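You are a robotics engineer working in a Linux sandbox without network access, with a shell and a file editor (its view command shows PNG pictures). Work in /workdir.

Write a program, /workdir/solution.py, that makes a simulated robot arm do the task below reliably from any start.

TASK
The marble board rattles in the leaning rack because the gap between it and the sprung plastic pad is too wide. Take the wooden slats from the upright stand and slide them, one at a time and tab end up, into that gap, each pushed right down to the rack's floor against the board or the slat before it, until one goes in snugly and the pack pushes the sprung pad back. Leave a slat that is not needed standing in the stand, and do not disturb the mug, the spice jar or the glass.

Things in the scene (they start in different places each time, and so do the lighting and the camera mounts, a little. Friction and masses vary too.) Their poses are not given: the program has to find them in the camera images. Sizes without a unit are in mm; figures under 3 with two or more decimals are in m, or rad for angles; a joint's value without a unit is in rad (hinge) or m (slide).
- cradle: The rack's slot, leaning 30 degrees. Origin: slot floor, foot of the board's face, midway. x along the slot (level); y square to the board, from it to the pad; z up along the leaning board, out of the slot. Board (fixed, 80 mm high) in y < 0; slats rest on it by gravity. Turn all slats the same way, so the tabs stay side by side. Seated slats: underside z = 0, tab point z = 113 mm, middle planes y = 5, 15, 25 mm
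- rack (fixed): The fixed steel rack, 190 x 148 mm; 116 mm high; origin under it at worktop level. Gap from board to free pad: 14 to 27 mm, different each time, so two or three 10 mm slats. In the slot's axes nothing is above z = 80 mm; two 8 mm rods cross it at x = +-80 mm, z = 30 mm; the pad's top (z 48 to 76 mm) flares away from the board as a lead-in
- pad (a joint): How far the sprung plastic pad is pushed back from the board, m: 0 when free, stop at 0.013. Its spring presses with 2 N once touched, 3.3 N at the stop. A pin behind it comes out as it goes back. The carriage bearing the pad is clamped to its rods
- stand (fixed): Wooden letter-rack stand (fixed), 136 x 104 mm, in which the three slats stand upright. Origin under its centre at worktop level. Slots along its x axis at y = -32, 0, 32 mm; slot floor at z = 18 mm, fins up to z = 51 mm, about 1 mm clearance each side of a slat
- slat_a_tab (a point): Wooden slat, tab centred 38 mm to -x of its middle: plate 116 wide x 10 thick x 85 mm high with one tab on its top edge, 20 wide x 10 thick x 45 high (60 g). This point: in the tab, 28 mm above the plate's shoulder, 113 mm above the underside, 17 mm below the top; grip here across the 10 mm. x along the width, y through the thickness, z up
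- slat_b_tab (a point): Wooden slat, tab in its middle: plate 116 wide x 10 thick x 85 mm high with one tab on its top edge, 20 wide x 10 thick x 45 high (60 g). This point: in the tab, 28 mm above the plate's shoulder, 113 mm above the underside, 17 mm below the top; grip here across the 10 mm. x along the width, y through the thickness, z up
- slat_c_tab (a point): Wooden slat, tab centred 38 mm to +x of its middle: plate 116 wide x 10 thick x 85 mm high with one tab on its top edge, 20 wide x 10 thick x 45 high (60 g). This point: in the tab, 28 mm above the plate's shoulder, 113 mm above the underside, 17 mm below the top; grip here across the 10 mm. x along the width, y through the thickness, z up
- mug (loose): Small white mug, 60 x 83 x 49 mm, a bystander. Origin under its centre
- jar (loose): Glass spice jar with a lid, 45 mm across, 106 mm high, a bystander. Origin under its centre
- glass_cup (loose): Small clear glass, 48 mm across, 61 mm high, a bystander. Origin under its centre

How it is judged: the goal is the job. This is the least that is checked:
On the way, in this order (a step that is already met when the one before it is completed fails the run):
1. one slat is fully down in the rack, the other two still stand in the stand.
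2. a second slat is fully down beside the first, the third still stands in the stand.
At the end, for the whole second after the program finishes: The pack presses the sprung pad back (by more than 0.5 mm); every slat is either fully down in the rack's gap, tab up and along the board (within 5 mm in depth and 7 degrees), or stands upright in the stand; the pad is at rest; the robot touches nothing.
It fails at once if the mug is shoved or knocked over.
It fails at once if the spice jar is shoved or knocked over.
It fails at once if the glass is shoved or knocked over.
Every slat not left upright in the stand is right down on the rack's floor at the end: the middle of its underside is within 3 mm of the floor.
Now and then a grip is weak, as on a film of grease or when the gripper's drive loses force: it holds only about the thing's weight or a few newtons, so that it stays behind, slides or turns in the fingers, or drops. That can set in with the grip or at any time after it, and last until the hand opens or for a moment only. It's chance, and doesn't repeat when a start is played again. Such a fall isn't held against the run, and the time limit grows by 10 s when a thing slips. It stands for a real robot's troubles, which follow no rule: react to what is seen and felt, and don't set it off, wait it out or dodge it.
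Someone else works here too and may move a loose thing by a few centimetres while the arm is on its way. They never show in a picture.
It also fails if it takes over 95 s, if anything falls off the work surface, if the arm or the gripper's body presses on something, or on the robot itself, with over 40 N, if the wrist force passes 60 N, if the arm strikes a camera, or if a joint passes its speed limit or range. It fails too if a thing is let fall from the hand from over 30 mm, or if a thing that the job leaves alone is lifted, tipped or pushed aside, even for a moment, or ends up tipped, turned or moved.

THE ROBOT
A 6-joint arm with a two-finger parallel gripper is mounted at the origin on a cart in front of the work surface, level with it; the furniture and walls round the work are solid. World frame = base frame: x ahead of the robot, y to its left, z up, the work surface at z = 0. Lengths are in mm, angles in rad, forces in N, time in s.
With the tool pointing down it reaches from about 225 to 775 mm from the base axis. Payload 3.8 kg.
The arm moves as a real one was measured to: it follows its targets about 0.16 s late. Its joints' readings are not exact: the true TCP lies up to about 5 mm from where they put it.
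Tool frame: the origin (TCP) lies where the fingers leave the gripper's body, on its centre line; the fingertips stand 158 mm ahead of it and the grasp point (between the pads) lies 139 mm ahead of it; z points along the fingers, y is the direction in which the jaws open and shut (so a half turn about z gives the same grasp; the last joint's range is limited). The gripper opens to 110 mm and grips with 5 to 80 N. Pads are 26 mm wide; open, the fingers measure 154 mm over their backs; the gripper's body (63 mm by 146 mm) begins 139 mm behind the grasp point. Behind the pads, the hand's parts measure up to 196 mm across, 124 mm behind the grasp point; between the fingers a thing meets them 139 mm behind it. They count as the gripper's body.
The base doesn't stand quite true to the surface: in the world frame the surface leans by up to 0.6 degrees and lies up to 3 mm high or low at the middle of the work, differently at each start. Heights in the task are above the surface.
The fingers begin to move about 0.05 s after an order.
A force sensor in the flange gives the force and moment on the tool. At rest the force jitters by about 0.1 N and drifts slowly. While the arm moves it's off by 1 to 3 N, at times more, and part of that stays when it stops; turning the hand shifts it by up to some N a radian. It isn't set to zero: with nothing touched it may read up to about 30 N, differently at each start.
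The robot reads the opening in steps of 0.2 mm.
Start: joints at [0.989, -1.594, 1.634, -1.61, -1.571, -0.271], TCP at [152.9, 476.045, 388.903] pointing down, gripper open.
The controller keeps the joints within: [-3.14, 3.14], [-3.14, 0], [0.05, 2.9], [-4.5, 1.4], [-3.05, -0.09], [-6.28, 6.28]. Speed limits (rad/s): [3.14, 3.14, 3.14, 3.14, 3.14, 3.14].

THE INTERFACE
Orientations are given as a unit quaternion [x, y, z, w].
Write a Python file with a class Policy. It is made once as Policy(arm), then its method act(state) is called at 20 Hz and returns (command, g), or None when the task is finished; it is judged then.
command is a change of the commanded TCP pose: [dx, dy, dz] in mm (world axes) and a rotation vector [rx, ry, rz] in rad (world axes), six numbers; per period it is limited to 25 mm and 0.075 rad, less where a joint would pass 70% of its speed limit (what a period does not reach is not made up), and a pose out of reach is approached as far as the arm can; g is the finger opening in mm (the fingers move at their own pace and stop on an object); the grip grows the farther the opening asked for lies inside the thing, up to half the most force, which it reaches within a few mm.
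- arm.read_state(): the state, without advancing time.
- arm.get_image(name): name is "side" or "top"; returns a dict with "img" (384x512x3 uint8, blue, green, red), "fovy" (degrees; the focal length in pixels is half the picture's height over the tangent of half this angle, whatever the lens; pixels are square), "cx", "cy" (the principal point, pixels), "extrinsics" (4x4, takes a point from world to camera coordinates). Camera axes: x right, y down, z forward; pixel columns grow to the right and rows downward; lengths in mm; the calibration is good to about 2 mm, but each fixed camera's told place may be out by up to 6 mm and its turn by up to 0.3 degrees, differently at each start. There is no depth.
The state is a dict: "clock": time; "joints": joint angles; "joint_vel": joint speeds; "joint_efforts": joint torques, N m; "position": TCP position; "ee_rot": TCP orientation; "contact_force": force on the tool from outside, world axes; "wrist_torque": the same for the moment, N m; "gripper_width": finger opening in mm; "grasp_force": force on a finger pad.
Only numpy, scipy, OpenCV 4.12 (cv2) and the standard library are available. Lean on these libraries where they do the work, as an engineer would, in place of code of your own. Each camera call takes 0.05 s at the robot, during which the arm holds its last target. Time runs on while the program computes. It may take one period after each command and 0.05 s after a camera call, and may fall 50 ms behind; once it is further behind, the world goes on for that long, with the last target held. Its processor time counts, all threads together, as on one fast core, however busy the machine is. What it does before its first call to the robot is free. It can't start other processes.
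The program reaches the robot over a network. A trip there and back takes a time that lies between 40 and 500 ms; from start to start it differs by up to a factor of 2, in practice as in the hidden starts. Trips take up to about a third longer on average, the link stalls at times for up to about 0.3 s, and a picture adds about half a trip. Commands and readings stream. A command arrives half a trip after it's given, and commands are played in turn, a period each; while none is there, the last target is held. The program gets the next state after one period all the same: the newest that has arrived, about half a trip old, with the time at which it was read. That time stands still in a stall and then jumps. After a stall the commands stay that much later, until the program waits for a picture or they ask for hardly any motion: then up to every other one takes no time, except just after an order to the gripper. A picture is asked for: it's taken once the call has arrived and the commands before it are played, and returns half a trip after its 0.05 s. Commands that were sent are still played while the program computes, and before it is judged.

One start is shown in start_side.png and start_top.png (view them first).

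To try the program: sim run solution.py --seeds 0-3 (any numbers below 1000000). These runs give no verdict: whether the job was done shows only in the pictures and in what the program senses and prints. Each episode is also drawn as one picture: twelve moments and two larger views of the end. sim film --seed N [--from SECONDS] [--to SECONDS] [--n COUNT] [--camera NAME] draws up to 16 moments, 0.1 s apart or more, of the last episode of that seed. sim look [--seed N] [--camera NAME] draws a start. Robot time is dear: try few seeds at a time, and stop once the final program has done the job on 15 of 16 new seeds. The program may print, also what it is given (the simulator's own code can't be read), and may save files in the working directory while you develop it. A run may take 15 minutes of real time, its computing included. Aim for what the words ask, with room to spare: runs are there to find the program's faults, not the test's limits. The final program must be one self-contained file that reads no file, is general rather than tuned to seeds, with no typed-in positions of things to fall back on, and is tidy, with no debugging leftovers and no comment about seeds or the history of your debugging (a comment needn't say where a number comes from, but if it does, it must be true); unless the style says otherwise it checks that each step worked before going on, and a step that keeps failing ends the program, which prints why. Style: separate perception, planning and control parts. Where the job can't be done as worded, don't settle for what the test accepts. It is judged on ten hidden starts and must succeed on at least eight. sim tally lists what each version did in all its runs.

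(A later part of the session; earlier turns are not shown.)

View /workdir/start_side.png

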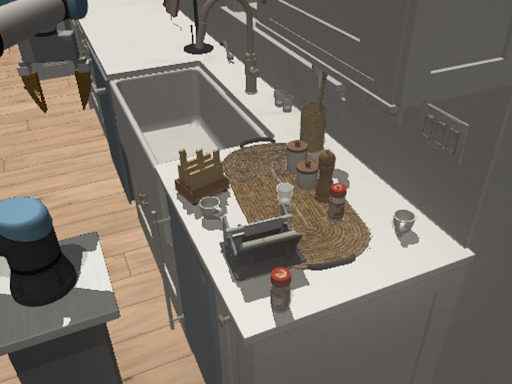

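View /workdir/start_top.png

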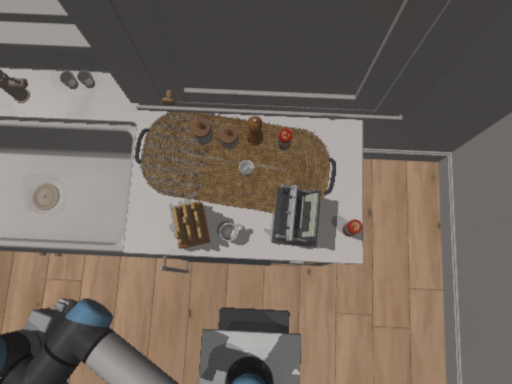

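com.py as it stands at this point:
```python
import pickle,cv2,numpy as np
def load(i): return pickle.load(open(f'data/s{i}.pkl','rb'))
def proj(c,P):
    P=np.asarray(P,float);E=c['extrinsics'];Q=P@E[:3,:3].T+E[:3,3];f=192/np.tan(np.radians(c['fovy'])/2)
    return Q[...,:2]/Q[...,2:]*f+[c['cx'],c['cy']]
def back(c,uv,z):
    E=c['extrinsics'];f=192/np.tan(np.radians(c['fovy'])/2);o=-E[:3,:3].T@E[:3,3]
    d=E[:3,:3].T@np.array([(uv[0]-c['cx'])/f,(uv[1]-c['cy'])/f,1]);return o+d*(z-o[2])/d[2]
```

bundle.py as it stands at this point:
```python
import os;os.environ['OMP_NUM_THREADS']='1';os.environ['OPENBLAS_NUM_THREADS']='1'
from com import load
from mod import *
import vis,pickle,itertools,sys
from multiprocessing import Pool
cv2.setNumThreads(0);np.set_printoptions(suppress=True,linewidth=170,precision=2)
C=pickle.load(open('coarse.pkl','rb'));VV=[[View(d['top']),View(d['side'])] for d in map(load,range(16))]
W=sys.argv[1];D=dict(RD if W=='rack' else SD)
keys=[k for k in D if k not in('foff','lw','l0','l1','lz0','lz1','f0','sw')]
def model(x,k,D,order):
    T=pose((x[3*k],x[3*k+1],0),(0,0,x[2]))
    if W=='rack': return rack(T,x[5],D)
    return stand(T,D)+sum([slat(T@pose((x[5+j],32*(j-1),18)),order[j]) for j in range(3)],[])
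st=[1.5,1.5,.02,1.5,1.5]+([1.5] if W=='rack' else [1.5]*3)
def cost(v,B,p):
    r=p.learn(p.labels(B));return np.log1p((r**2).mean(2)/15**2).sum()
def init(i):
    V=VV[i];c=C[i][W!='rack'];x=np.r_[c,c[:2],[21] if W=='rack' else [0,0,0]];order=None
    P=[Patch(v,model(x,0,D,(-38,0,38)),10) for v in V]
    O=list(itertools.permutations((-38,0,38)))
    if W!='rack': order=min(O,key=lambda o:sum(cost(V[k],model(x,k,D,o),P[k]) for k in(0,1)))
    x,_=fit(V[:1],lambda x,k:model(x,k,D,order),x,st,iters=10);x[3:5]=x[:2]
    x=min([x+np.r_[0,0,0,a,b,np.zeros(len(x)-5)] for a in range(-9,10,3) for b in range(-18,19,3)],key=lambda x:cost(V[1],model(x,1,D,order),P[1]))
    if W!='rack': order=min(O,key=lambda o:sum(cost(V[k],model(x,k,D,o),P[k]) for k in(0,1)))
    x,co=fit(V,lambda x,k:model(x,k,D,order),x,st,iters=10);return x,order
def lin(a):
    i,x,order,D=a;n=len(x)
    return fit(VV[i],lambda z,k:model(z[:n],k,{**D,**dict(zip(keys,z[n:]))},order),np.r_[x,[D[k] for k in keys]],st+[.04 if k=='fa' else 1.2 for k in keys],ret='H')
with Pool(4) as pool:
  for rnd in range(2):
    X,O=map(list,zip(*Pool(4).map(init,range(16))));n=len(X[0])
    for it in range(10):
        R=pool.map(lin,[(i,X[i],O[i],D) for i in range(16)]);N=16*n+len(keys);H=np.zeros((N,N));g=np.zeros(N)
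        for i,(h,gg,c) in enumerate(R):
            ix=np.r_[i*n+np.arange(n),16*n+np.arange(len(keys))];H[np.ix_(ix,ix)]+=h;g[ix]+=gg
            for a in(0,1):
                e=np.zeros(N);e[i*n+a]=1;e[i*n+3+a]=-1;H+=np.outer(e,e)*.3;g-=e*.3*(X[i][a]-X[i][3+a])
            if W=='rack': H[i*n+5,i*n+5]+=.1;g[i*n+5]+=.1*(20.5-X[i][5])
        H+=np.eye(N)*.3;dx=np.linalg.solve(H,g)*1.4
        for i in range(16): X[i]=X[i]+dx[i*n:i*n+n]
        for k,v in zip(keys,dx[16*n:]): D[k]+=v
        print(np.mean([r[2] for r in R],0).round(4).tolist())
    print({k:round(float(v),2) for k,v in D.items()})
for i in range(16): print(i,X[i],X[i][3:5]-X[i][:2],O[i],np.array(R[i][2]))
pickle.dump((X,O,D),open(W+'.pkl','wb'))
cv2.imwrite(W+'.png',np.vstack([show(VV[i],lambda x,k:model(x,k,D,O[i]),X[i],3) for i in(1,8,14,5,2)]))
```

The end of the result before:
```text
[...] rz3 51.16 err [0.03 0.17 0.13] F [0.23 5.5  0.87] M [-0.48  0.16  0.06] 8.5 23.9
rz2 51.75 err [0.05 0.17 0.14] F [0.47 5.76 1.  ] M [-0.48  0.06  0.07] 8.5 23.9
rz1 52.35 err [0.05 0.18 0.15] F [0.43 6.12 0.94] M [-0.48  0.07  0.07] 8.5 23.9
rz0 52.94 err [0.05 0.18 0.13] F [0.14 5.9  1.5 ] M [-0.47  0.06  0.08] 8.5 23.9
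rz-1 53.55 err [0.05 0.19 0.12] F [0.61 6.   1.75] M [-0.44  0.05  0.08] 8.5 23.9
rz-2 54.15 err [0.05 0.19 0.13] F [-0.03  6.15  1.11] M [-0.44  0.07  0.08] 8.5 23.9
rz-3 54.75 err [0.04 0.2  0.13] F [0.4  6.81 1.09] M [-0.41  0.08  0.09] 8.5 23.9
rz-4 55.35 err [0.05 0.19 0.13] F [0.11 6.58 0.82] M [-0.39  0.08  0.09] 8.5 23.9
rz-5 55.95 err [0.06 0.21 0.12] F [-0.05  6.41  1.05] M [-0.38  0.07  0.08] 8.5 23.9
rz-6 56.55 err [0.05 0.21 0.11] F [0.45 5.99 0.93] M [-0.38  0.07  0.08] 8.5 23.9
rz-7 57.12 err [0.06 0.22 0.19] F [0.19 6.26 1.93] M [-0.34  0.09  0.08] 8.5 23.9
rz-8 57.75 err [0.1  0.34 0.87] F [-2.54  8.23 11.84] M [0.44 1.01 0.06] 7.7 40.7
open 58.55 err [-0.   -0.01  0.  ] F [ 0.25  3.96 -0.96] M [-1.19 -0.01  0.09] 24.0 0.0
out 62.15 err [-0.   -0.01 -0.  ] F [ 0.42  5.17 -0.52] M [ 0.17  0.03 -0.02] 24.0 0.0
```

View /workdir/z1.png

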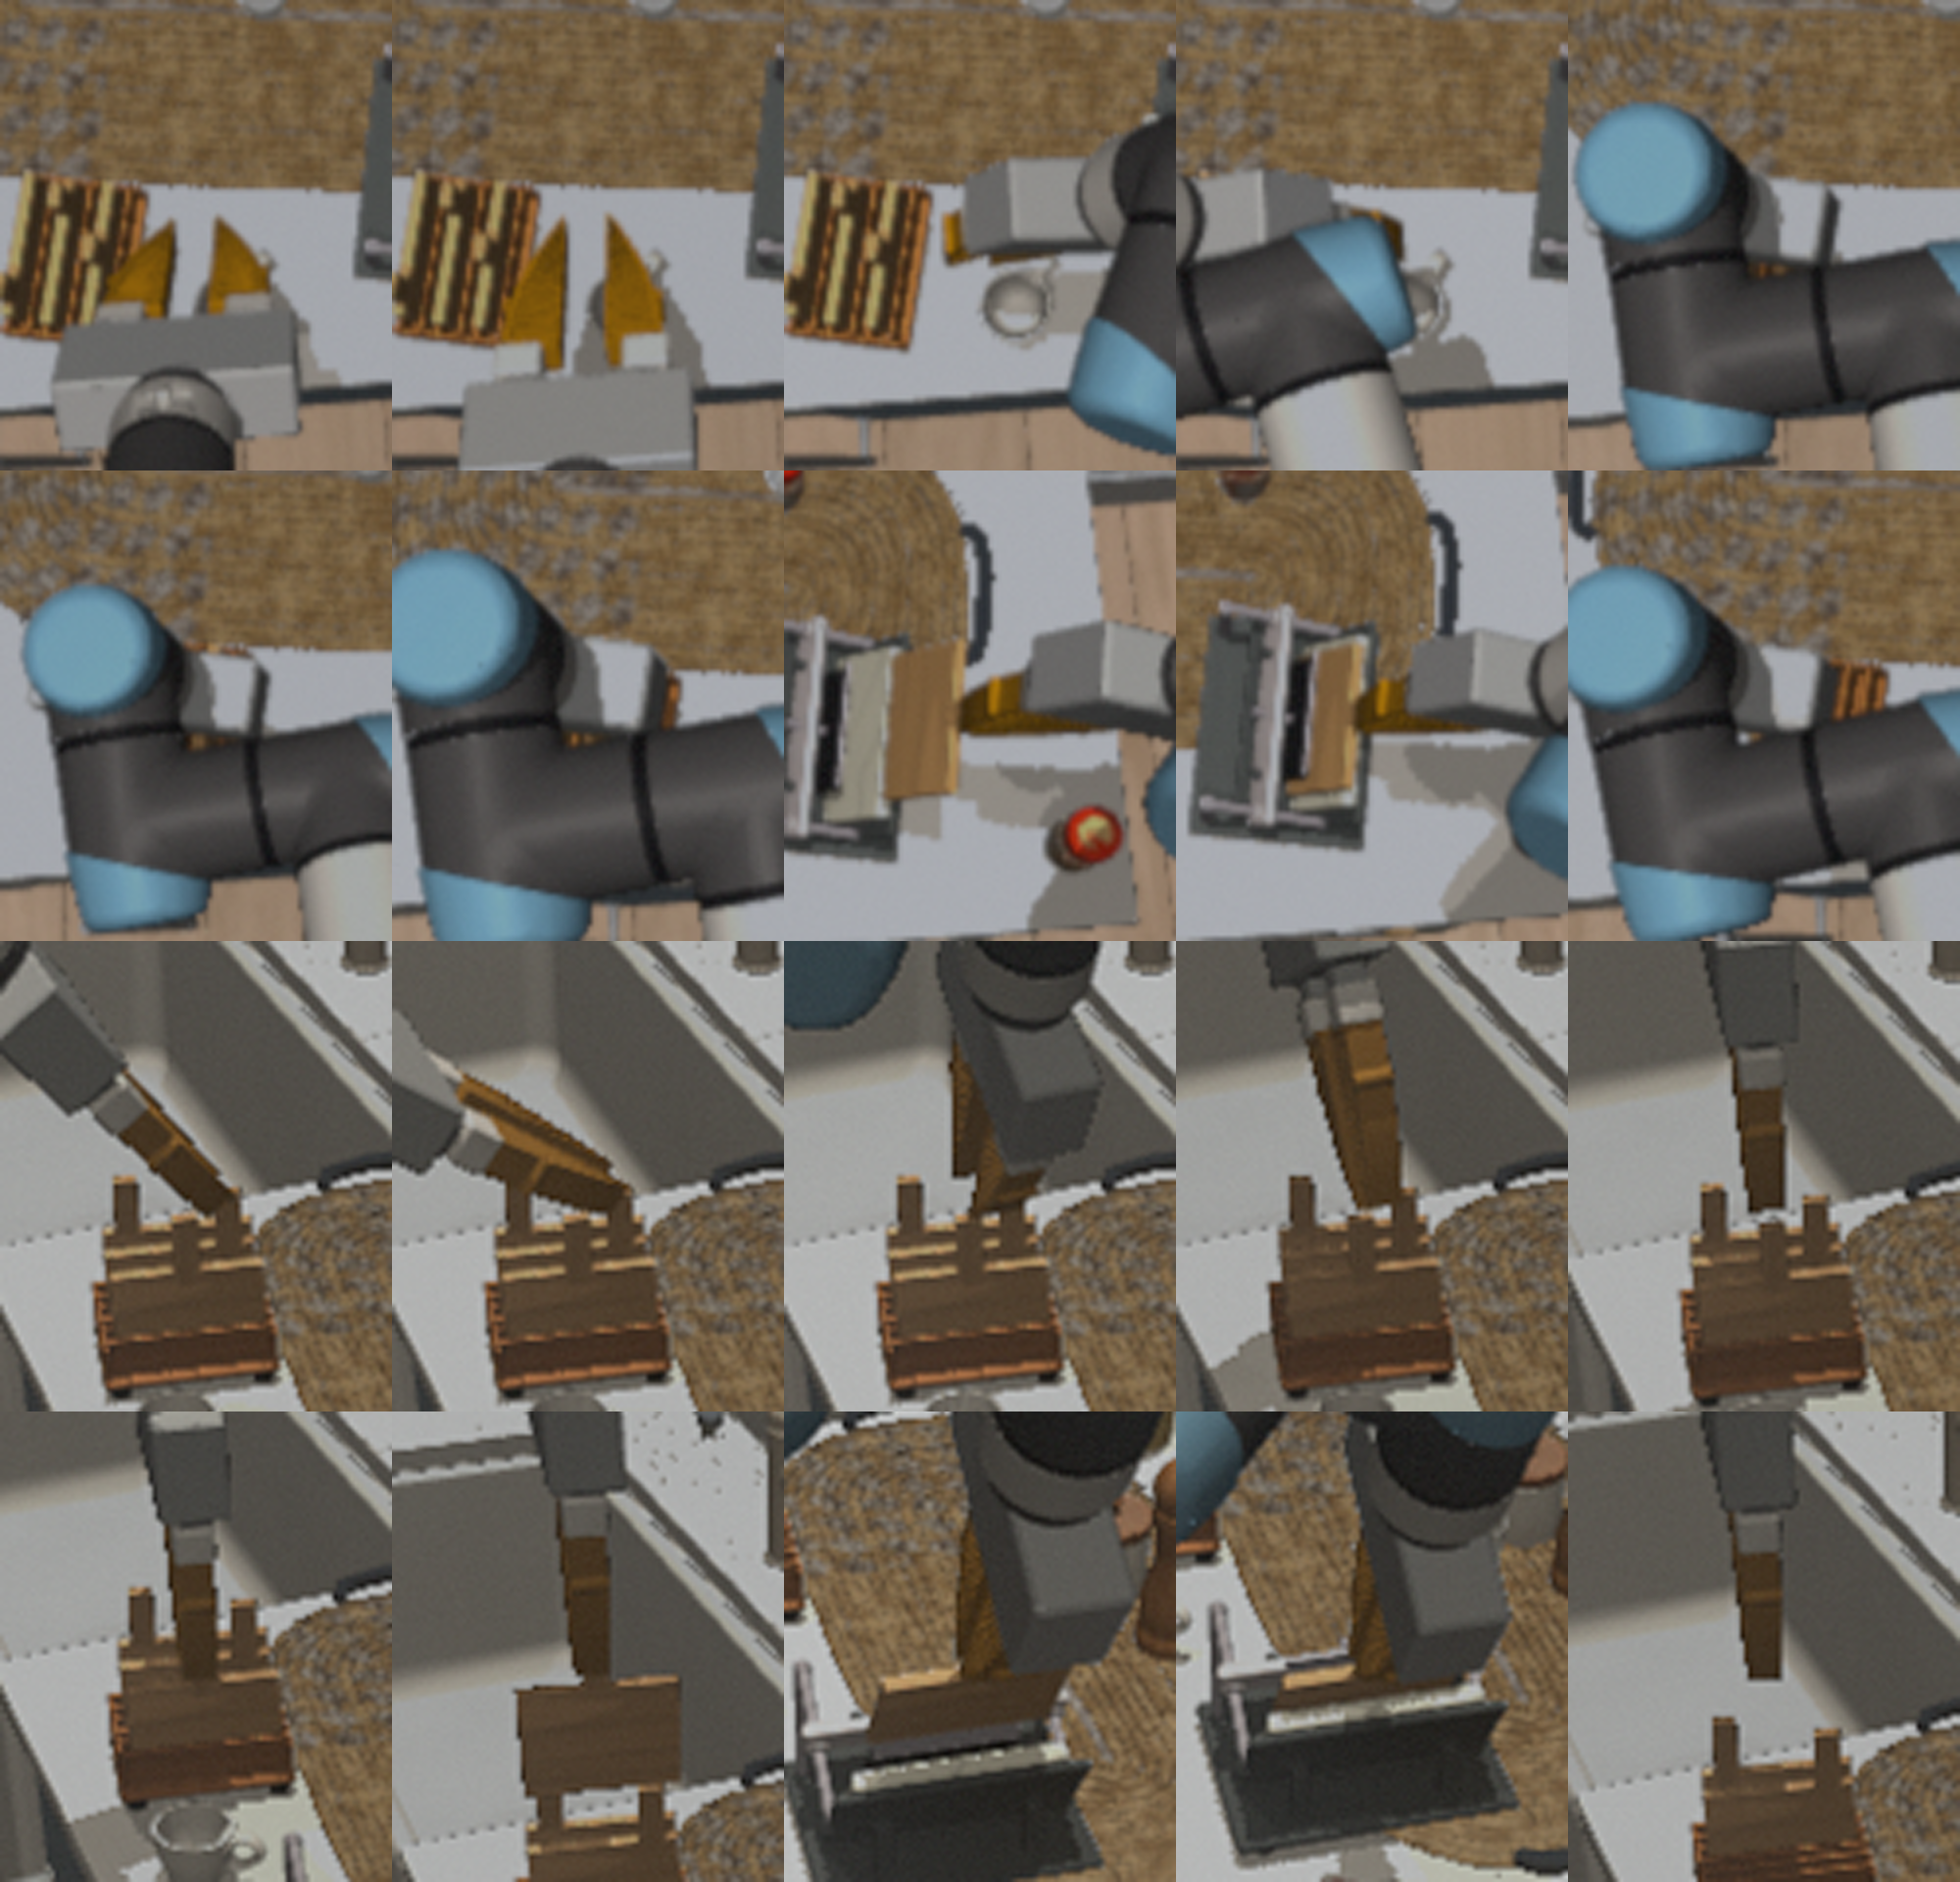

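```bash
cd /workdir; cat > an2.py <<'E'
import pickle,numpy as np,cv2
from com import proj
np.set_printoptions(suppress=True,linewidth=170,precision=2)
log,pics=pickle.load(open('data/ex1.pkl','rb'));f0=log[0][1]['contact_force'];t0=log[0][1]['wrist_torque']
j=0
for tag,st,T,gg in log:
    if tag in('in','lift','rz10','rz-8','open'):
        j+=1
        if j%3 and tag!='rz-8': continue
        R=T[:3,:3]*[-1,1,-1]
        print(tag,round(st['clock'],2),'err',(st['position']-T[:3,3])@R,'F',(st['contact_force']-f0)@R,'M',(st['wrist_torque']-t0)@R,round(st['gripper_width'],1),round(st['grasp_force'],1))
T=[]
for k,n in(('cal1','top'),('end','side'),('over','top')):
    d=pics[k];u,v=proj(d[n],(d['T']@[0,0,50,1])[:3]).astype(int);im=cv2.resize(d[n]['img'][v-50:v+50,u-45:u+45],None,fx=7,fy=7,interpolation=cv2.INTER_CUBIC)
    for z in range(-80,160,20):
      for y in (range(-60,61,15) if k=='cal1' else [0]):
        p=(proj(d[n],(d['T']@[0,y,z+(-2 if z==160 else 0),1])[:3])-[u-45,v-50]+.5)*7;cv2.circle(im,tuple(p.astype(int)),2,(0,0,255),-1)
    p=(proj(d[n],(d['T']@[0,0,158,1])[:3])-[u-45,v-50]+.5)*7;cv2.circle(im,tuple(p.astype(int)),3,(0,255,0),-1)
    T.append(im)
cv2.imwrite('z1.png',np.hstack(T))
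E
python3 an2.py
```

View /workdir/z1.png

```text
lift 30.85 err [ 0.01 -0.02 -3.65] F [ 0.11  5.82 -1.03] M [ 0.12  0.02 -0.02] 8.5 23.9
lift 31.0 err [ -0.06  -0.02 -12.81] F [-0.78  5.13 -2.26] M [ 0.17  0.06 -0.01] 8.5 23.9
lift 31.14 err [ -0.04  -0.02 -22.92] F [ 0.36  5.45 -1.2 ] M [ 0.16  0.05 -0.03] 8.5 23.9
lift 31.3 err [  0.04   0.01 -29.97] F [-0.14  5.24 -0.85] M [ 0.18  0.06 -0.01] 8.5 23.9
lift 31.45 err [  0.11   0.04 -34.71] F [-0.97  5.55 -1.82] M [ 0.17  0.06 -0.02] 8.5 23.9
lift 31.6 err [  0.18   0.06 -36.06] F [ 0.27  5.63 -1.2 ] M [ 0.18  0.04 -0.02] 8.5 23.9
lift 31.75 err [  0.22   0.07 -33.87] F [-0.21  5.6  -1.11] M [ 0.17  0.03 -0.03] 8.5 23.9
lift 31.91 err [  0.21   0.08 -27.22] F [-0.18  4.97 -1.57] M [ 0.17  0.03 -0.03] 8.5 23.9
lift 32.04 err [  0.17   0.06 -21.05] F [ 0.21  5.33 -0.08] M [ 0.18  0.06 -0.01] 8.5 23.9
lift 32.2 err [ 0.1   0.03 -9.91] F [ 0.03  6.   -0.48] M [ 0.19  0.04 -0.02] 8.5 23.9
lift 32.35 err [ 0.05  0.01 -2.39] F [ 0.57  5.7  -1.08] M [ 0.19  0.05 -0.02] 8.5 23.9
lift 32.49 err [ 0.01  0.   -0.48] F [-0.26  5.19 -1.81] M [ 0.18  0.06 -0.02] 8.5 23.9
lift 32.65 err [-0.   -0.   -0.13] F [-0.34  5.8  -1.58] M [ 0.19  0.06 -0.02] 8.5 23.9
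lift 32.81 err [-0.    0.   -0.09] F [-0.27  5.47 -1.5 ] M [ 0.19  0.05 -0.02] 8.5 23.9
in 36.6 err [-0.   -0.04  0.75] F [ 0.53  4.1  -2.32] M [-1.32  0.    0.1 ] 8.5 23.9
in 36.75 err [ 0.01 -0.02  2.71] F [ 0.47  3.72 -2.4 ] M [-1.34 -0.01  0.09] 8.5 23.9
in 36.91 err [ 0.   -0.04  4.79] F [ 0.63  3.35 -2.02] M [-1.34  0.01  0.08] 8.5 23.9
in 37.06 err [-0.   -0.05  6.79] F [ 0.41  3.27 -2.9 ] M [-1.34  0.01  0.08] 8.5 23.9
in 37.2 err [ 0.   -0.05  8.85] F [ 0.57  3.28 -2.56] M [-1.34 -0.01  0.09] 8.5 23.9
in 37.27 err [ 0.   -0.05 13.73] F [-0.79  3.73 -1.46] M [-1.33  0.02  0.1 ] 8.5 23.9
in 37.51 err [-0.01 -0.03 13.83] F [ 0.28  3.26 -1.58] M [-1.34  0.    0.09] 8.5 23.9
in 37.66 err [-0.   -0.06 19.53] F [-0.    3.84 -1.75] M [-1.35  0.01  0.09] 8.5 23.9
in 37.81 err [ 0.01 -0.06 21.48] F [ 0.83  2.92 -1.92] M [-1.36 -0.01  0.08] 8.5 23.9
in 37.95 err [ 0.02 -0.06 22.23] F [ 0.52  3.42 -1.29] M [-1.35 -0.01  0.08] 8.5 23.9
in 38.11 err [ 0.02 -0.05 21.18] F [ 0.27  3.15 -0.92] M [-1.35 -0.    0.09] 8.5 23.9
in 38.25 err [ 0.01 -0.06 20.27] F [ 0.32  3.39 -1.36] M [-1.35 -0.    0.09] 8.5 23.9
in 38.41 err [ 0.01 -0.06 17.74] F [ 0.95  3.16 -1.48] M [-1.35 -0.02  0.08] 8.5 23.9
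in 38.57 err [ 0.   -0.05 14.65] F [ 0.33  3.25 -1.97] M [-1.34 -0.    0.09] 8.5 23.9
in 38.71 err [-0.   -0.04 11.8 ] F [ 0.01  3.4  -1.84] M [-1.35  0.01  0.09] 8.5 23.9
in 38.83 err [-0.01 -0.05  8.98] F [-0.59  2.96 -2.14] M [-1.35  0.02  0.09] 8.5 23.9
in 39.01 err [-0.01 -0.05  4.3 ] F [ 0.39  3.69 -1.42] M [-1.38 -0.    0.09] 8.5 23.9
in 39.15 err [-0.02 -0.04  1.63] F [ 0.64  3.69 -1.41] M [-1.35 -0.01  0.09] 8.5 23.9
in 39.31 err [-0.02 -0.04  0.26] F [ 0.18  3.42 -1.71] M [-1.38  0.01  0.09] 8.5 23.9
in 39.46 err [-0.01 -0.04 -0.  ] F [ 0.09  3.28 -1.42] M [-1.36  0.01  0.09] 8.5 23.9
rz10 45.9 err [0.08 0.68 0.06] F [-0.74 12.13 -0.44] M [1.71 0.14 0.12] 8.6 23.9
rz10 46.04 err [0.1  0.04 2.29] F [-0.55 11.47 -0.05] M [1.67 0.09 0.11] 8.6 23.9
rz10 46.2 err [ 0.1  -0.78  4.66] F [-1.06 10.47 -0.08] M [1.22 0.02 0.11] 8.5 23.9
rz10 46.35 err [ 0.08 -0.9   4.56] F [ 0.    8.48 -0.36] M [0.48 0.   0.09] 8.5 23.9
rz10 46.5 err [ 0.03 -0.33  1.95] F [ 0.1   6.29 -1.62] M [-0.34  0.    0.08] 8.5 23.9
rz10 46.64 err [0.01 0.03 0.36] F [-0.15  4.93 -1.79] M [-0.71  0.01  0.09] 8.3 23.9
rz10 46.79 err [ 0.   0.1 -0. ] F [ 0.33  5.21 -1.66] M [-0.76  0.01  0.08] 8.3 23.9
rz10 46.95 err [ 0.    0.1  -0.06] F [-0.23  5.11 -1.88] M [-0.76  0.01  0.09] 8.3 23.9
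rz-8 57.2 err [0.07 0.21 0.69] F [0.14 5.96 2.08] M [-0.33  0.09  0.07] 8.5 23.9
rz-8 57.26 err [0.06 0.21 1.18] F [0.29 6.1  1.98] M [-0.34  0.09  0.07] 8.5 23.9
rz-8 57.31 err [0.06 0.22 1.16] F [0.18 5.88 2.2 ] M [-0.31  0.1   0.07] 8.5 23.9
rz-8 57.36 err [0.08 0.24 1.02] F [-0.47  6.75  5.33] M [-0.    0.33  0.06] 7.7 40.6
rz-8 57.39 err [0.09 0.26 0.96] F [-1.31  7.46  8.05] M [0.16 0.63 0.05] 7.7 40.7
rz-8 57.45 err [0.1  0.3  0.91] F [-2.42  7.75  9.96] M [0.3  0.83 0.06] 7.7 40.7
rz-8 57.5 err [0.11 0.33 0.89] F [-2.19  7.98 11.18] M [0.37 0.92 0.06] 7.7 40.7
rz-8 57.55 err [0.11 0.34 0.88] F [-2.81  7.81 11.18] M [0.38 0.95 0.05] 7.7 40.7
rz-8 57.6 err [0.11 0.34 0.87] F [-2.75  7.73 11.91] M [0.42 0.98 0.05] 7.7 40.7
rz-8 57.65 err [0.1  0.35 0.86] F [-2.74  8.01 11.85] M [0.44 1.   0.06] 7.7 40.7
rz-8 57.7 err [0.1  0.35 0.87] F [-2.82  8.55 11.98] M [0.43 0.99 0.05] 7.7 40.7
rz-8 57.75 err [0.1  0.34 0.87] F [-2.54  8.23 11.84] M [0.44 1.01 0.06] 7.7 40.7
open 57.9 err [0.11 0.33 0.86] F [-1.19  6.    7.71] M [-0.23  0.53  0.09] 9.4 7.8
open 58.05 err [-0.01  0.02  0.04] F [ 0.64  3.87 -1.06] M [-1.18 -0.01  0.08] 23.3 0.0
open 58.2 err [-0.    0.01  0.  ] F [ 0.4   3.68 -1.1 ] M [-1.19 -0.01  0.09] 24.0 0.0
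open 58.36 err [ 0.   -0.01  0.  ] F [ 0.46  3.77 -0.76] M [-1.18 -0.01  0.09] 24.0 0.0
open 58.51 err [ 0.    0.   -0.01] F [ 0.41  3.73 -0.48] M [-1.18 -0.01  0.09] 24.0 0.0
```

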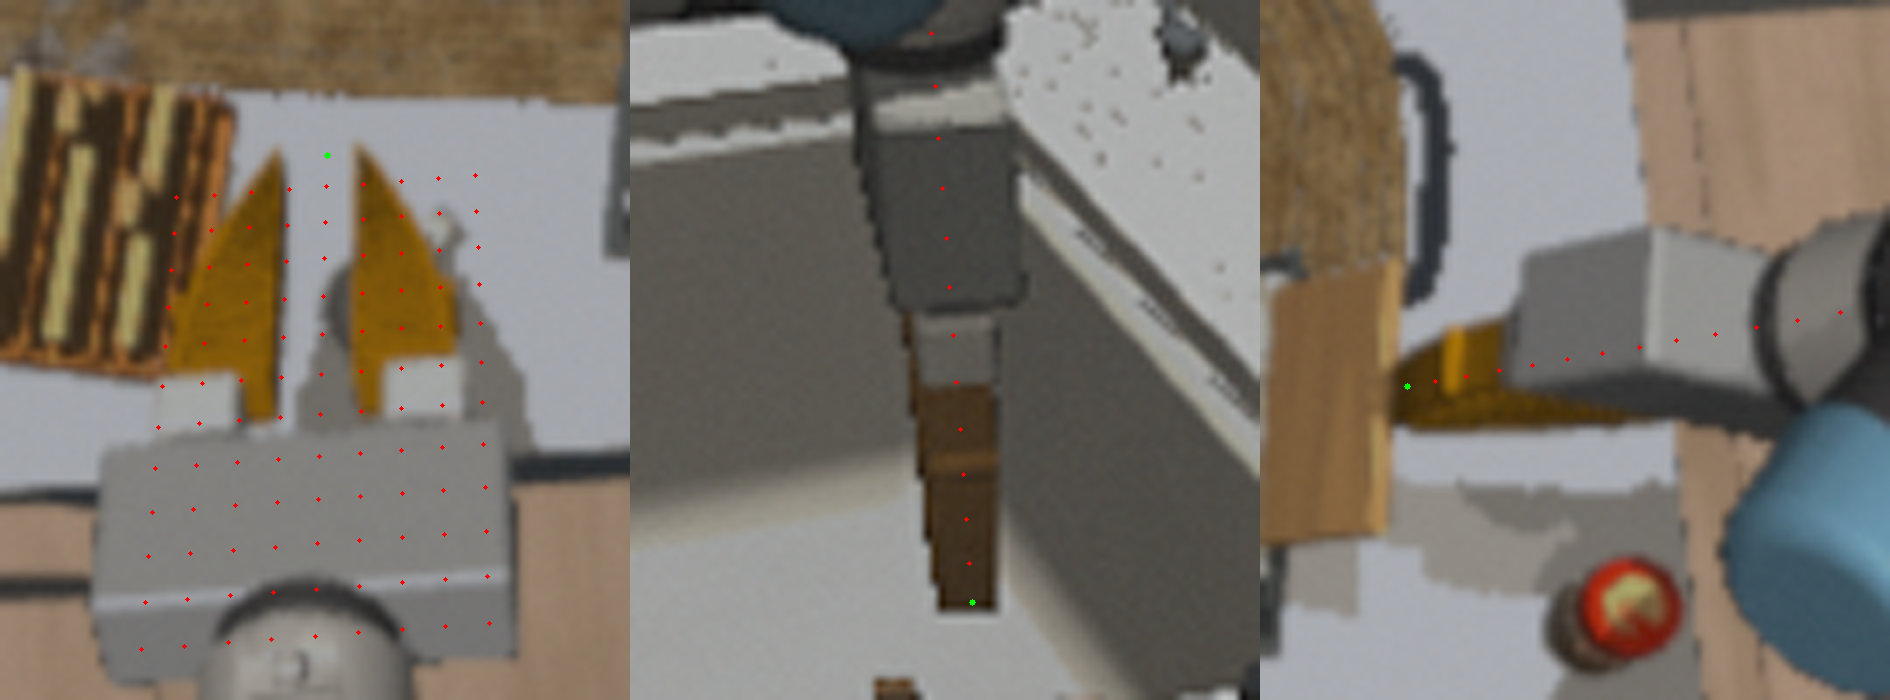

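```bash
cd /workdir; cat > p1.py <<'E'
"""Pack wooden slats into the leaning rack until the sprung pad is pressed back.

Perception  fits models made of convex blocks to the two camera pictures.
Planning    turns what was seen into poses for the slats and the hand.
Control     streams the motions, guarded by the wrist sensor.
Policy      runs the steps in turn and checks each of them.

Lengths are in mm. Poses are 4x4 matrices. The "hand" frame lies at the grasp
point with the axes of a squarely held slat: y across the jaws, z to the wrist.
"""
import copy
import itertools
from dataclasses import dataclass

import cv2
import numpy as np
from scipy.spatial.transform import Rotation

cv2.setNumThreads(1)

CAMERAS = ("top", "side")
PERIOD = 0.05
LEAN = np.radians(30)
THICKNESS, HALF_WIDTH, SHOULDER, TAB_POINT, TAB_TOP = 10.0, 58.0, 85.0, 113.0, 130.0
TABS = (-38.0, 0.0, 38.0)
STAND_SLOTS, STAND_FLOOR = (-32.0, 0.0, 32.0), 18.0
FINGER_TIP = 19.0           # how far the fingertips stand ahead of the grasp point
FLARE = 13.0                # how much wider the gap is at the top of the pad


class Failure(Exception):
    """A step that did not work and cannot be tried again."""


def pose(position=(0, 0, 0), rotvec=(0, 0, 0)):
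    T = np.eye(4)
    T[:3, :3] = cv2.Rodrigues(np.asarray(rotvec, float))[0]
    T[:3, 3] = position
    return T


def shift(x=0.0, y=0.0, z=0.0):
    return pose((x, y, z))


def turn_about(point, rotvec):
    return pose(point, rotvec) @ pose(-np.asarray(point, float))


def apply(T, points):
    return np.asarray(points, float) @ T[:3, :3].T + T[:3, 3]


def rotvec_of(R):
    return Rotation.from_matrix(R).as_rotvec()


inv = np.linalg.inv
SLOT_IN_RACK = pose((0, -8.0, 33.0), (LEAN, 0, 0))
TCP_IN_HAND = pose((0, 0, 139), (0, np.pi, 0))


# =============================================================================
# Perception: models. A solid is (8 corners, paint); faces of one paint that
# point the same way share a colour, which is learnt from each picture.
# =============================================================================

CORNERS = np.array(list(itertools.product((False, True), repeat=3)))
FACES = np.array([np.flatnonzero(CORNERS[:, axis] == side)[:3]
                  for axis in range(3) for side in (False, True)])
(BASE, BOARD, BACK, CARRIAGE, PAD_TOP, PAD, ROD, POST, FLOOR, STAND, FIN, FOOT,
 WOOD, LOOSE_WOOD, FINGER, FINGER_ROOT, SLIDE, BODY) = range(18)


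def block(T, paint, x, y, z):
    low, high = np.sort([x, y, z]).T
    return apply(T, np.where(CORNERS, high, low)), paint


def rack_model(T, gap, push=0.0):
    slot = T @ SLOT_IN_RACK
    pad = slot @ shift(y=gap + push)
    solids = [block(T, BASE, (-95, 95), (-74, 74), (5, 11)),
              block(slot, BOARD, (-69, 69), (-11.7, 0), (0, 80)),
              block(slot, BACK, (-82, 82), (-19.5, -11.7), (-12, 80)),
              block(slot, FLOOR, (-72, 72), (-11.7, 49), (-5, 0)),
              block(slot, CARRIAGE, (-89, 89), (gap + 23.5, gap + 32.4), (18, 44)),
              block(pad, PAD, (-50, 50), (0, 5), (7, 48)),
              block(pad @ pose((0, 0, 48), (-0.44, 0, 0)), PAD_TOP, (-50, 50), (0, 3), (0, 34))]
    for x in (-80, 80):
        solids += [block(slot, ROD, (x - 3.5, x + 3.5), (-12, 95), (26.5, 33.5)),
                   block(T, POST, (x - 4, x + 4), (58, 66), (11, 108))]
    return solids


def stand_model(T):
    solids = [block(T, STAND, (-68, 68), (-52, 52), (8, STAND_FLOOR))]
    for side in (-1, 1):
        solids += [block(T, STAND, (side * 61.5, side * 66.5), (-48, 48), (STAND_FLOOR, 47)),
                   block(T, FOOT, (side * 50, side * 64), (-49, 49), (0, 8))]
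        solids += [block(T, FIN, (-61.5, 61.5), (y + side * 6, y + side * 10.5), (STAND_FLOOR, 51))
                   for y in STAND_SLOTS]
    return solids


def slat_model(T, tab, paint=WOOD):
    y = (-THICKNESS / 2, THICKNESS / 2)
    return [block(T, paint, (-HALF_WIDTH, HALF_WIDTH), y, (0, SHOULDER)),
            block(T, paint, (tab - 10, tab + 10), y, (SHOULDER, TAB_TOP))]


# Cross-sections of a finger from its tip to its root: height, half width, thickness.
FINGER_SECTIONS = [(-FINGER_TIP, 12.0, 1.0), (64.0, 16.0, 36.0), (127.0, 17.0, 42.0)]


def hand_model(T, opening):
    solids = [block(T, BODY, (-31.5, 31.5), (-73, 73), (139, 211))]
    for angle in (0, np.pi):
        jaw = T @ pose(rotvec=(0, 0, angle)) @ shift(y=opening / 2)
        solids.append(block(jaw, SLIDE, (-18, 18), (13, 44), (110, 139)))
        for paint, ends in ((FINGER, FINGER_SECTIONS[:2]), (FINGER_ROOT, FINGER_SECTIONS[1:])):
            z, half, thick = np.array(ends)[CORNERS[:, 2].astype(int)].T
            corners = np.c_[np.where(CORNERS[:, 0], half, -half), CORNERS[:, 1] * thick, z]
            solids.append((apply(jaw, corners), paint))
    return solids


# =============================================================================
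# Perception: drawing models and fitting them to pictures
# =============================================================================

class View:
    """A picture, its camera and, if known, the same view without the arm in it."""

    def __init__(self, shot):
        self.image = shot["img"].astype(np.float32)
        self.backdrop = None
        focal = self.image.shape[0] / 2 / np.tan(np.radians(shot["fovy"]) / 2)
        K = np.array([[focal, 0, shot["cx"]], [0, focal, shot["cy"]], [0, 0, 1]])
        self.matrix = K @ np.asarray(shot["extrinsics"], float)[:3]

    def project(self, points):
        q = apply(self.matrix, points)
        return q[..., :2] / q[..., 2:]

    def point_at_height(self, pixel, z):
        M = self.matrix
        p = np.linalg.solve(np.c_[M[:, :2], M[:, 2] * z + M[:, 3]], np.r_[pixel, 1])
        return np.r_[p[:2] / p[2], z]

    def nudged(self, pixels):
        """The view with everything projected that many pixels further on."""
        view = copy.copy(self)
        view.matrix = self.matrix + np.outer(np.r_[pixels, 0], self.matrix[2])
        return view

    def showing(self, other):
        """This camera with a later picture, the present one being its backdrop."""
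        view = copy.copy(self)
        view.image, view.backdrop = other.image, self.image
        return view


def smooth(image, sigma):
    return cv2.GaussianBlur(image, (0, 0), sigma).reshape(image.shape)


class Patch:
    """The part of a picture round some solids, onto which models are ray-cast."""

    SAMPLES = 2             # rays per pixel, each way
    BLUR = 0.55             # of the cameras, pixels
    NOISE = 15.0            # colour error above which a pixel counts less and less

    def __init__(self, view, solids, margin):
        pixels = view.project(np.vstack([corners for corners, _ in solids]))
        limit = np.array(view.image.shape[1::-1])
        self.low = np.clip(pixels.min(0).astype(int) - margin, 0, limit - 8)
        high = np.clip(pixels.max(0).astype(int) + margin + 1, self.low + 8, limit)
        window = np.s_[self.low[1]:high[1], self.low[0]:high[0]]
        self.image = view.image[window]
        self.backdrop = None if view.backdrop is None else view.backdrop[window]
        self.shape = height, width = self.image.shape[:2]
        row, column = np.mgrid[:height * self.SAMPLES, :width * self.SAMPLES]
        self.pixel_of_ray = (row // self.SAMPLES * width + column // self.SAMPLES).ravel()
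        rays = np.array([column, row]) + np.random.default_rng(0).random((2, *row.shape))
        rays = rays / self.SAMPLES - 0.5 + self.low[:, None, None]
        self.rays = np.concatenate([rays, np.ones_like(rays[:1])]).astype(np.float32)

    def cast(self, view, solids):
        """For each ray the face it meets first, 0 for none."""
        q = apply(view.matrix, np.array([corners for corners, _ in solids]))
        planes = np.linalg.solve(q[:, FACES], np.ones((3, 1)))[..., 0]      # pixel -> 1 / depth
        facing = np.einsum("sfk,sk->sf", planes, q.mean(1)) > 1
        spots = (q[..., :2] / q[..., 2:] - self.low + 0.5) * self.SAMPLES
        bounds = np.maximum(np.c_[spots.min(1), spots.max(1) + 1], 0).astype(int)
        faces = np.zeros(self.rays.shape[1:], np.uint8)
        nearest = np.zeros(faces.shape, np.float32)
        for (_, paint), plane, front, (u0, v0, u1, v1) in zip(solids, planes, facing, bounds):
            window = np.s_[v0:v1, u0:u1]
            if not faces[window].size:
                continue
            nearness = np.einsum("fk,khw->fhw", plane.astype(np.float32), self.rays[:, v0:v1, u0:u1])
            entry = nearness[front].min(0)
            hit = entry > np.maximum(nearness[~front].max(0), nearest[window])
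            np.copyto(nearest[window], entry, where=hit)
            for face in np.flatnonzero(front):
                faces[window][hit & (nearness[face] == entry)] = 1 + 6 * paint + face
        return faces

    def shares(self, faces):
        """The faces in sight, and the share of each in each pixel; the first is the background."""
        present = np.bincount(faces.ravel(), minlength=1) > 0
        present[0] = True
        count, column = int(present.sum()), np.cumsum(present) - 1
        table = np.bincount(self.pixel_of_ray * count + column[faces.ravel()],
                            minlength=self.shape[0] * self.shape[1] * count)
        table = table.astype(np.float32).reshape(*self.shape, count) / self.SAMPLES ** 2
        return np.flatnonzero(present), smooth(table, self.BLUR)

    def draw(self, faces, colours, background):
        layer = np.take(np.c_[colours, np.arange(len(colours)) == 0].astype(np.float32), faces, axis=0)
        layer = smooth(cv2.resize(layer, self.shape[::-1], interpolation=cv2.INTER_AREA), self.BLUR)
        return layer[..., :3] + layer[..., 3:] * background

    def background(self, free):
        """What lies behind the model, judged from the pixels that it leaves free."""
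        known = 0.0 if self.backdrop is None else self.backdrop
        sigma = 1.5 if self.backdrop is None else 2.5
        free = (free[..., None] > 0.98).astype(np.float32)
        return known + smooth((self.image - known) * free, sigma) / (smooth(free, sigma) + 1e-6)

    def explain(self, faces, background=None):
        """Colour the faces to match the picture as well as they can."""
        present, shares = self.shares(faces)
        if background is None:
            background = self.background(shares[..., 0])
        near = cv2.dilate((shares[..., 0] < 0.7).astype(np.uint8), np.ones((3, 3))) > 0
        basis = shares[near][:, 1:]
        target = (self.image - shares[..., :1] * background)[near]
        solver = inv(basis.T @ basis + 0.05 * np.eye(basis.shape[1], dtype=np.float32))
        colours = np.zeros((256, 3), np.float32)
        colours[present[1:]] = solver @ (basis.T @ target + 0.05 * self.image.mean((0, 1)))
        error = self.image - self.draw(faces, colours, background)
        return Explanation(colours, background, near, basis, solver, error)

    def misfit(self, view, solids):
        """How badly the solids explain the whole patch."""
        error = self.explain(self.cast(view, solids), self.backdrop).error
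        return float(np.log1p((error ** 2).mean(2) / self.NOISE ** 2).sum())


@dataclass
class Explanation:
    colours: np.ndarray
    background: np.ndarray
    near: np.ndarray        # the pixels on and just round the model
    basis: np.ndarray       # shares of the faces in those pixels
    solver: np.ndarray
    error: np.ndarray


def align(view, solids, reach):
    """Nudge a view by whole pixels to where the solids explain most of the picture."""
    patch = Patch(view, solids, reach + 3)
    shares = patch.shares(patch.cast(view, solids))[1]
    rows, columns = np.nonzero(shares[..., 0] < 0.9)
    free, basis = shares[rows, columns, :1], shares[rows, columns, 1:]
    solver = inv(basis.T @ basis + 0.05 * np.eye(basis.shape[1]))
    plain = smooth(patch.image, 4) if patch.backdrop is None else patch.backdrop
    layers = np.dstack([patch.image, plain])
    layers = cv2.copyMakeBorder(layers, *[reach] * 4, cv2.BORDER_REPLICATE)
    index = (rows + reach) * layers.shape[1] + columns + reach

    def gain(offset):
        sample = np.take(layers.reshape(-1, 6), index + offset[1] * layers.shape[1] + offset[0], axis=0)
        target = sample[:, :3] - free * sample[:, 3:]
        moments = basis.T @ target
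        return (np.sum((sample[:, :3] - sample[:, 3:]) ** 2) - np.sum(target ** 2)
                + np.sum(moments * (solver @ moments)))

    return view.nudged(max(itertools.product(range(-reach, reach + 1), repeat=2), key=gain))


def refine(views, model, start, steps, spread=np.inf, nudge=False, around=None, rounds=6):
    """Robust Gauss-Newton fit of model(x), and of each view's nudge if asked, to the pictures.

    `steps` are the sizes for finite differences and `spread` how far x is expected to be from
    `start`. Returns x, the views and the mean misfit of a pixel in the worse view.
    """
    x, views, n = np.array(start, float), list(views), len(start)
    patches = [Patch(view, around or model(x), 5) for view in views]
    steps = np.r_[steps, np.full(2 * len(views) * nudge, 0.5)]
    stiffness = np.r_[np.broadcast_to(1 / np.square(spread), n), np.zeros(len(steps) - n)]
    for _ in range(rounds):
        H = np.diag(stiffness + 0.5 / steps ** 2)
        g = stiffness * np.r_[start - x, np.zeros(len(steps) - n)]
        solids, worst = model(x), 0.0
        varied = [(model(x + d), model(x - d)) for d in np.diag(steps[:n])]
        for k, (view, patch) in enumerate(zip(views, patches)):
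            fit = patch.explain(patch.cast(view, solids))
            pairs = [(patch.cast(view, up), patch.cast(view, down)) for up, down in varied]
            columns = list(range(n))
            if nudge:
                pairs += [(patch.cast(view.nudged(d), solids), patch.cast(view.nudged(-d), solids))
                          for d in 0.5 * np.eye(2)]
                columns += [n + 2 * k, n + 2 * k + 1]
            J = np.array([(patch.draw(up, fit.colours, fit.background)
                           - patch.draw(down, fit.colours, fit.background))[fit.near]
                          for up, down in pairs])
            J -= fit.basis @ (fit.solver @ (fit.basis.T @ J))       # the colours follow the fit
            J = J.reshape(len(J), -1) / (2 * steps[columns, None])
            error = fit.error[fit.near]
            size = (error ** 2).mean(1) / patch.NOISE ** 2
            weighted = J * np.repeat(1 / (1 + size), 3) / (2 * patch.NOISE) ** 2
            H[np.ix_(columns, columns)] += weighted @ J.T
            g[columns] += weighted @ error.ravel()
            worst = max(worst, float(np.log1p(size).mean()) if size.size else np.inf)
        change = np.clip(1.3 * np.linalg.solve(H, g), -2 * steps, 2 * steps)
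        x += change[:n]
        if nudge:
            views = [view.nudged(d) for view, d in zip(views, change[n:].reshape(-1, 2))]
        if np.all(np.abs(change) < 0.12 * steps):
            break
    return x, views, worst


def best_of(views, model, candidates, around=None):
    """The candidate whose model explains the pictures best."""
    candidates = list(candidates)
    models = [model(candidate) for candidate in candidates]
    patches = [Patch(view, around or sum(models, []), 4) for view in views]
    misfits = [sum(patch.misfit(view, solids) for view, patch in zip(views, patches)) for solids in models]
    return candidates[int(np.argmin(misfits))]


# =============================================================================
# Perception: finding the things
# =============================================================================

# Rough colours (blue, green, red), for the first search only.
PALETTE = {BASE: 70, BOARD: 180, BACK: 70, CARRIAGE: 160, PAD_TOP: 30, PAD: 160, ROD: 150, POST: 120,
           FLOOR: 50, STAND: (30, 60, 110), FIN: (35, 75, 130), FOOT: 30, WOOD: (90, 150, 190)}
WORKTOP = (130, 145, 155)


def spot(view, model):
    """Rough pose of model(pose) on the worktop within the arm's reach, by template matching."""
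    colours = np.zeros((256, 3), np.float32)
    for paint, colour in PALETTE.items():
        colours[1 + 6 * paint:7 + 6 * paint] = colour
        colours[1 + 6 * paint:6 + 6 * paint] *= 0.6         # all faces but the top one

    def match(place, yaw, reach):
        solids = model(pose(place, (0, 0, yaw)))
        patch, area = Patch(view, solids, 3), Patch(view, solids, 3 + reach)
        template = patch.draw(patch.cast(view, solids), colours, np.float32(WORKTOP))
        _, score, _, corner = cv2.minMaxLoc(cv2.matchTemplate(area.image, template, cv2.TM_CCOEFF_NORMED))
        pixel = view.project(place + [0, 0, 50]) + area.low + corner - patch.low
        return score, view.point_at_height(pixel, 50) * [1, 1, 0], yaw

    def best(matches):
        return max(matches, key=lambda m: m[0])

    sectors = [np.array([500.0, y, 0]) for y in (-300, 0, 300)]
    found = [best(match(place, yaw, 60) for yaw in np.radians(range(-40, 41, 10))) for place in sectors]
    found = [best(match(place, yaw + d, 6) for d in np.radians([-8, -4, 0, 4, 8])) for _, place, yaw in found]
    score, place, yaw = best(found)
    if score < 0.35:
        raise Failure("the rack or the stand is not to be seen")
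    return pose(place, (0, 0, yaw))


def spun(T, yaw):
    return T @ pose(rotvec=(0, 0, yaw))


@dataclass
class Fixture:
    """The rack or the stand, with views nudged to agree with its pose."""
    pose: np.ndarray
    views: list

    def correct(self, true_views):
        """Move the pose to where the calibrated views see it."""
        centre = apply(self.pose, (0, 0, 80))
        pixels = [view.project(centre) for view in self.views]
        point = cv2.triangulatePoints(*(view.matrix for view in true_views), *pixels).ravel()
        point = point[:3] / point[3]
        if np.linalg.norm(point - centre) > 25:
            raise Failure("the cameras and the arm disagree about where things are")
        self.pose = pose(point - centre) @ self.pose
        self.views = [view.nudged(pixel - view.project(point)) for view, pixel in zip(self.views, pixels)]

    def seen_in(self, views):
        return [own.showing(view) for own, view in zip(self.views, views)]


@dataclass
class Slat:
    tab: float
    pose: np.ndarray        # in the stand's frame, or in the slot's once it is in the rack

    def solids(self, frame):
        return slat_model(frame @ self.pose, self.tab)


def find_rack(views):
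    """The rack and the gap between its board and its pad."""
    T = spot(views[0], lambda T: rack_model(T, 20))
    x = np.array([0.0, 20.0])

    def model(x):
        return rack_model(spun(T, x[0]), x[1])

    views = [align(view, model(x), reach) for view, reach in zip(views, (2, 7))]
    for rounds in (3, 6):
        x = best_of(views, model, [(x[0], gap) for gap in np.arange(13.0, 29.0, 1.5)])
        views = [align(view, model(x), 2) for view in views] if rounds == 3 else views
        x, views, _ = refine(views, model, x, (0.02, 1.5), nudge=True, rounds=rounds)
    return Fixture(spun(T, x[0]), views), x[1]


def find_stand(views):
    """The stand and the slats in it."""
    def slats(tabs, offsets=(0, 0, 0)):
        return [Slat(tab, shift(x, y, STAND_FLOOR)) for tab, x, y in zip(tabs, offsets, STAND_SLOTS)]

    def filled(T, slats):
        return stand_model(T) + [solid for slat in slats for solid in slat.solids(T)]

    def plates(T):
        return stand_model(T) + [slat.solids(T)[0] for slat in slats(TABS)]

    T = spot(views[0], plates)
    _, top, _ = refine(views[:1], lambda x: plates(T), (), (), nudge=True, rounds=2)
    orders = list(itertools.permutations(TABS))
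    tabs = best_of(top, lambda tabs: filled(T, slats(tabs)), orders)
    views = [top[0], align(views[1], filled(T, slats(tabs)), 7)]
    tabs = best_of(views, lambda tabs: filled(T, slats(tabs)), orders)
    x, views, _ = refine(views, lambda x: filled(spun(T, x[0]), slats(tabs, x[1:])), np.zeros(4),
                         (0.02, 1.5, 1.5, 1.5), spread=(1, 2, 2, 2), nudge=True)
    return Fixture(spun(T, x[0]), views), slats(tabs, x[1:])


def calibrate(views, hand, opening):
    """The views nudged so that they show the hand where the arm says it is."""
    solids = hand_model(hand, opening)
    views = [align(view, solids, 7) for view in views]
    fingers = [solid for solid in solids if solid[1] != BODY]
    return refine(views, lambda x: solids, (), (), nudge=True, around=fingers)[1:]
E
cat > t1.py <<'E'
import os;os.environ['OPENBLAS_NUM_THREADS']='1'
from p1 import *
from com import load
import time
np.set_printoptions(suppress=True,linewidth=170,precision=2)
for i in range(16):
    d=load(i);V=[View(d[n]) for n in CAMERAS];t=time.process_time()
    r,gap=find_rack(V);t1=time.process_time();s,sl=find_stand(V);t2=time.process_time()
    def rep(f): return np.r_[np.hstack([v0.point_at_height(v.project(apply(f.pose,(0,0,60))),60)[:2] for v0,v in zip(V,f.views)]),np.degrees(rotvec_of(f.pose[:3,:3])[2])]
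    a,b=rep(r),rep(s)
    print(i,a[[0,1,4]],round(gap,1),b[[0,1,4]],a[2:4]-a[:2],b[2:4]-b[:2],[int(q.tab) for q in sl],np.array([q.pose[0,3] for q in sl]),round(t1-t,1),round(t2-t1,1))
E
python3 t1.py
```

```text
0 [ 538.48 -115.85  -11.34] 18.9 [515.07 254.9    7.17] [-6.37  3.82] [-7.51  3.36] [-38, 0, 38] [ 0.75 -1.06  2.27] 0.8 0.5
1 [520.48 -62.91  10.12] 17.3 [478.33 232.29  -3.41] [  6.78 -12.62] [  6.84 -15.97] [-38, 38, 0] [2.23 1.77 0.59] 0.7 0.5
2 [ 517.06 -111.78   -9.29] 20.2 [504.69 245.16 -15.12] [-1.52  6.73] [-1.96 10.17] [0, -38, 38] [-1.36 -2.03 -0.47] 0.7 0.5
3 [ 499.73 -121.38    2.18] 23.4 [471.21 220.14 -11.71] [ 0.22 -2.52] [  0.13 -10.11] [38, -38, 0] [-0.13 -0.6   0.38] 0.7 0.5
4 [547.19 -97.65  -9.72] 17.1 [494.32 223.4  -11.45] [4.45 0.69] [ 1.78 -0.08] [0, 38, -38] [2.92 0.95 2.67] 0.7 0.5
5 [542.63 -80.1   -5.03] 15.6 [469.63 221.2  -15.75] [-0.36  4.12] [-1.37  8.26] [0, 38, -38] [-1.83 -1.12  1.35] 0.7 0.5
6 [ 529.82 -112.49   -3.1 ] 25.8 [519.94 236.57  -5.93] [ 6.02 12.55] [ 8.   11.08] [0, 38, -38] [1.11 1.05 1.31] 0.7 0.6
7 [535.86 -73.84  -6.24] 17.7 [484.6  252.53  11.19] [-5.86  4.91] [-5.87  5.1 ] [0, -38, 38] [-0.14 -1.35  0.85] 0.7 0.5
8 [513.41 -70.22   6.5 ] 23.3 [513.18 220.96  -4.59] [ 0.84 -5.67] [ -0.05 -10.74] [38, 0, -38] [-1.05 -0.59  1.62] 1.1 0.5
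9 [ 554.02 -111.24    6.08] 18.6 [512.3  256.57  14.13] [-12.48   2.67] [-14.76  -0.43] [-38, 0, 38] [-0.74 -1.34  2.41] 0.8 0.7
10 [ 554.33 -116.16   -8.2 ] 16.0 [495.43 210.46  11.37] [-0.27  9.42] [-0.98 12.1 ] [38, -38, 0] [0.34 0.08 1.67] 0.9 0.6
11 [ 496.06 -100.5   -10.4 ] 25.6 [465.61 254.08 -12.54] [10.31  6.22] [7.95 3.53] [-38, 0, 38] [ 2.17  0.51 -1.71] 0.9 0.6
12 [511.   -66.31  -7.23] 17.6 [486.17 217.57 -13.25] [-5.63  1.79] [-9.   -3.85] [0, -38, 38] [ 0.71 -0.69 -0.84] 0.7 0.6
13 [552.74 -74.86  -5.88] 25.5 [476.19 259.07 -17.47] [-6.75  1.1 ] [-6.96  0.93] [-38, 0, 38] [1.63 1.72 1.62] 0.7 0.5
14 [ 542.42 -101.46    8.65] 27.4 [498.94 239.45   8.02] [-1.25 -9.28] [ -3.1  -15.76] [0, -38, 38] [-1.3  -2.62 -0.92] 0.8 0.5
15 [537.11 -75.84 -10.5 ] 21.7 [495.9  211.21  -5.33] [-3.55 -8.4 ] [-1.95 -9.29] [0, -38, 38] [-0.1   1.48 -1.54] 1.0 0.7
```

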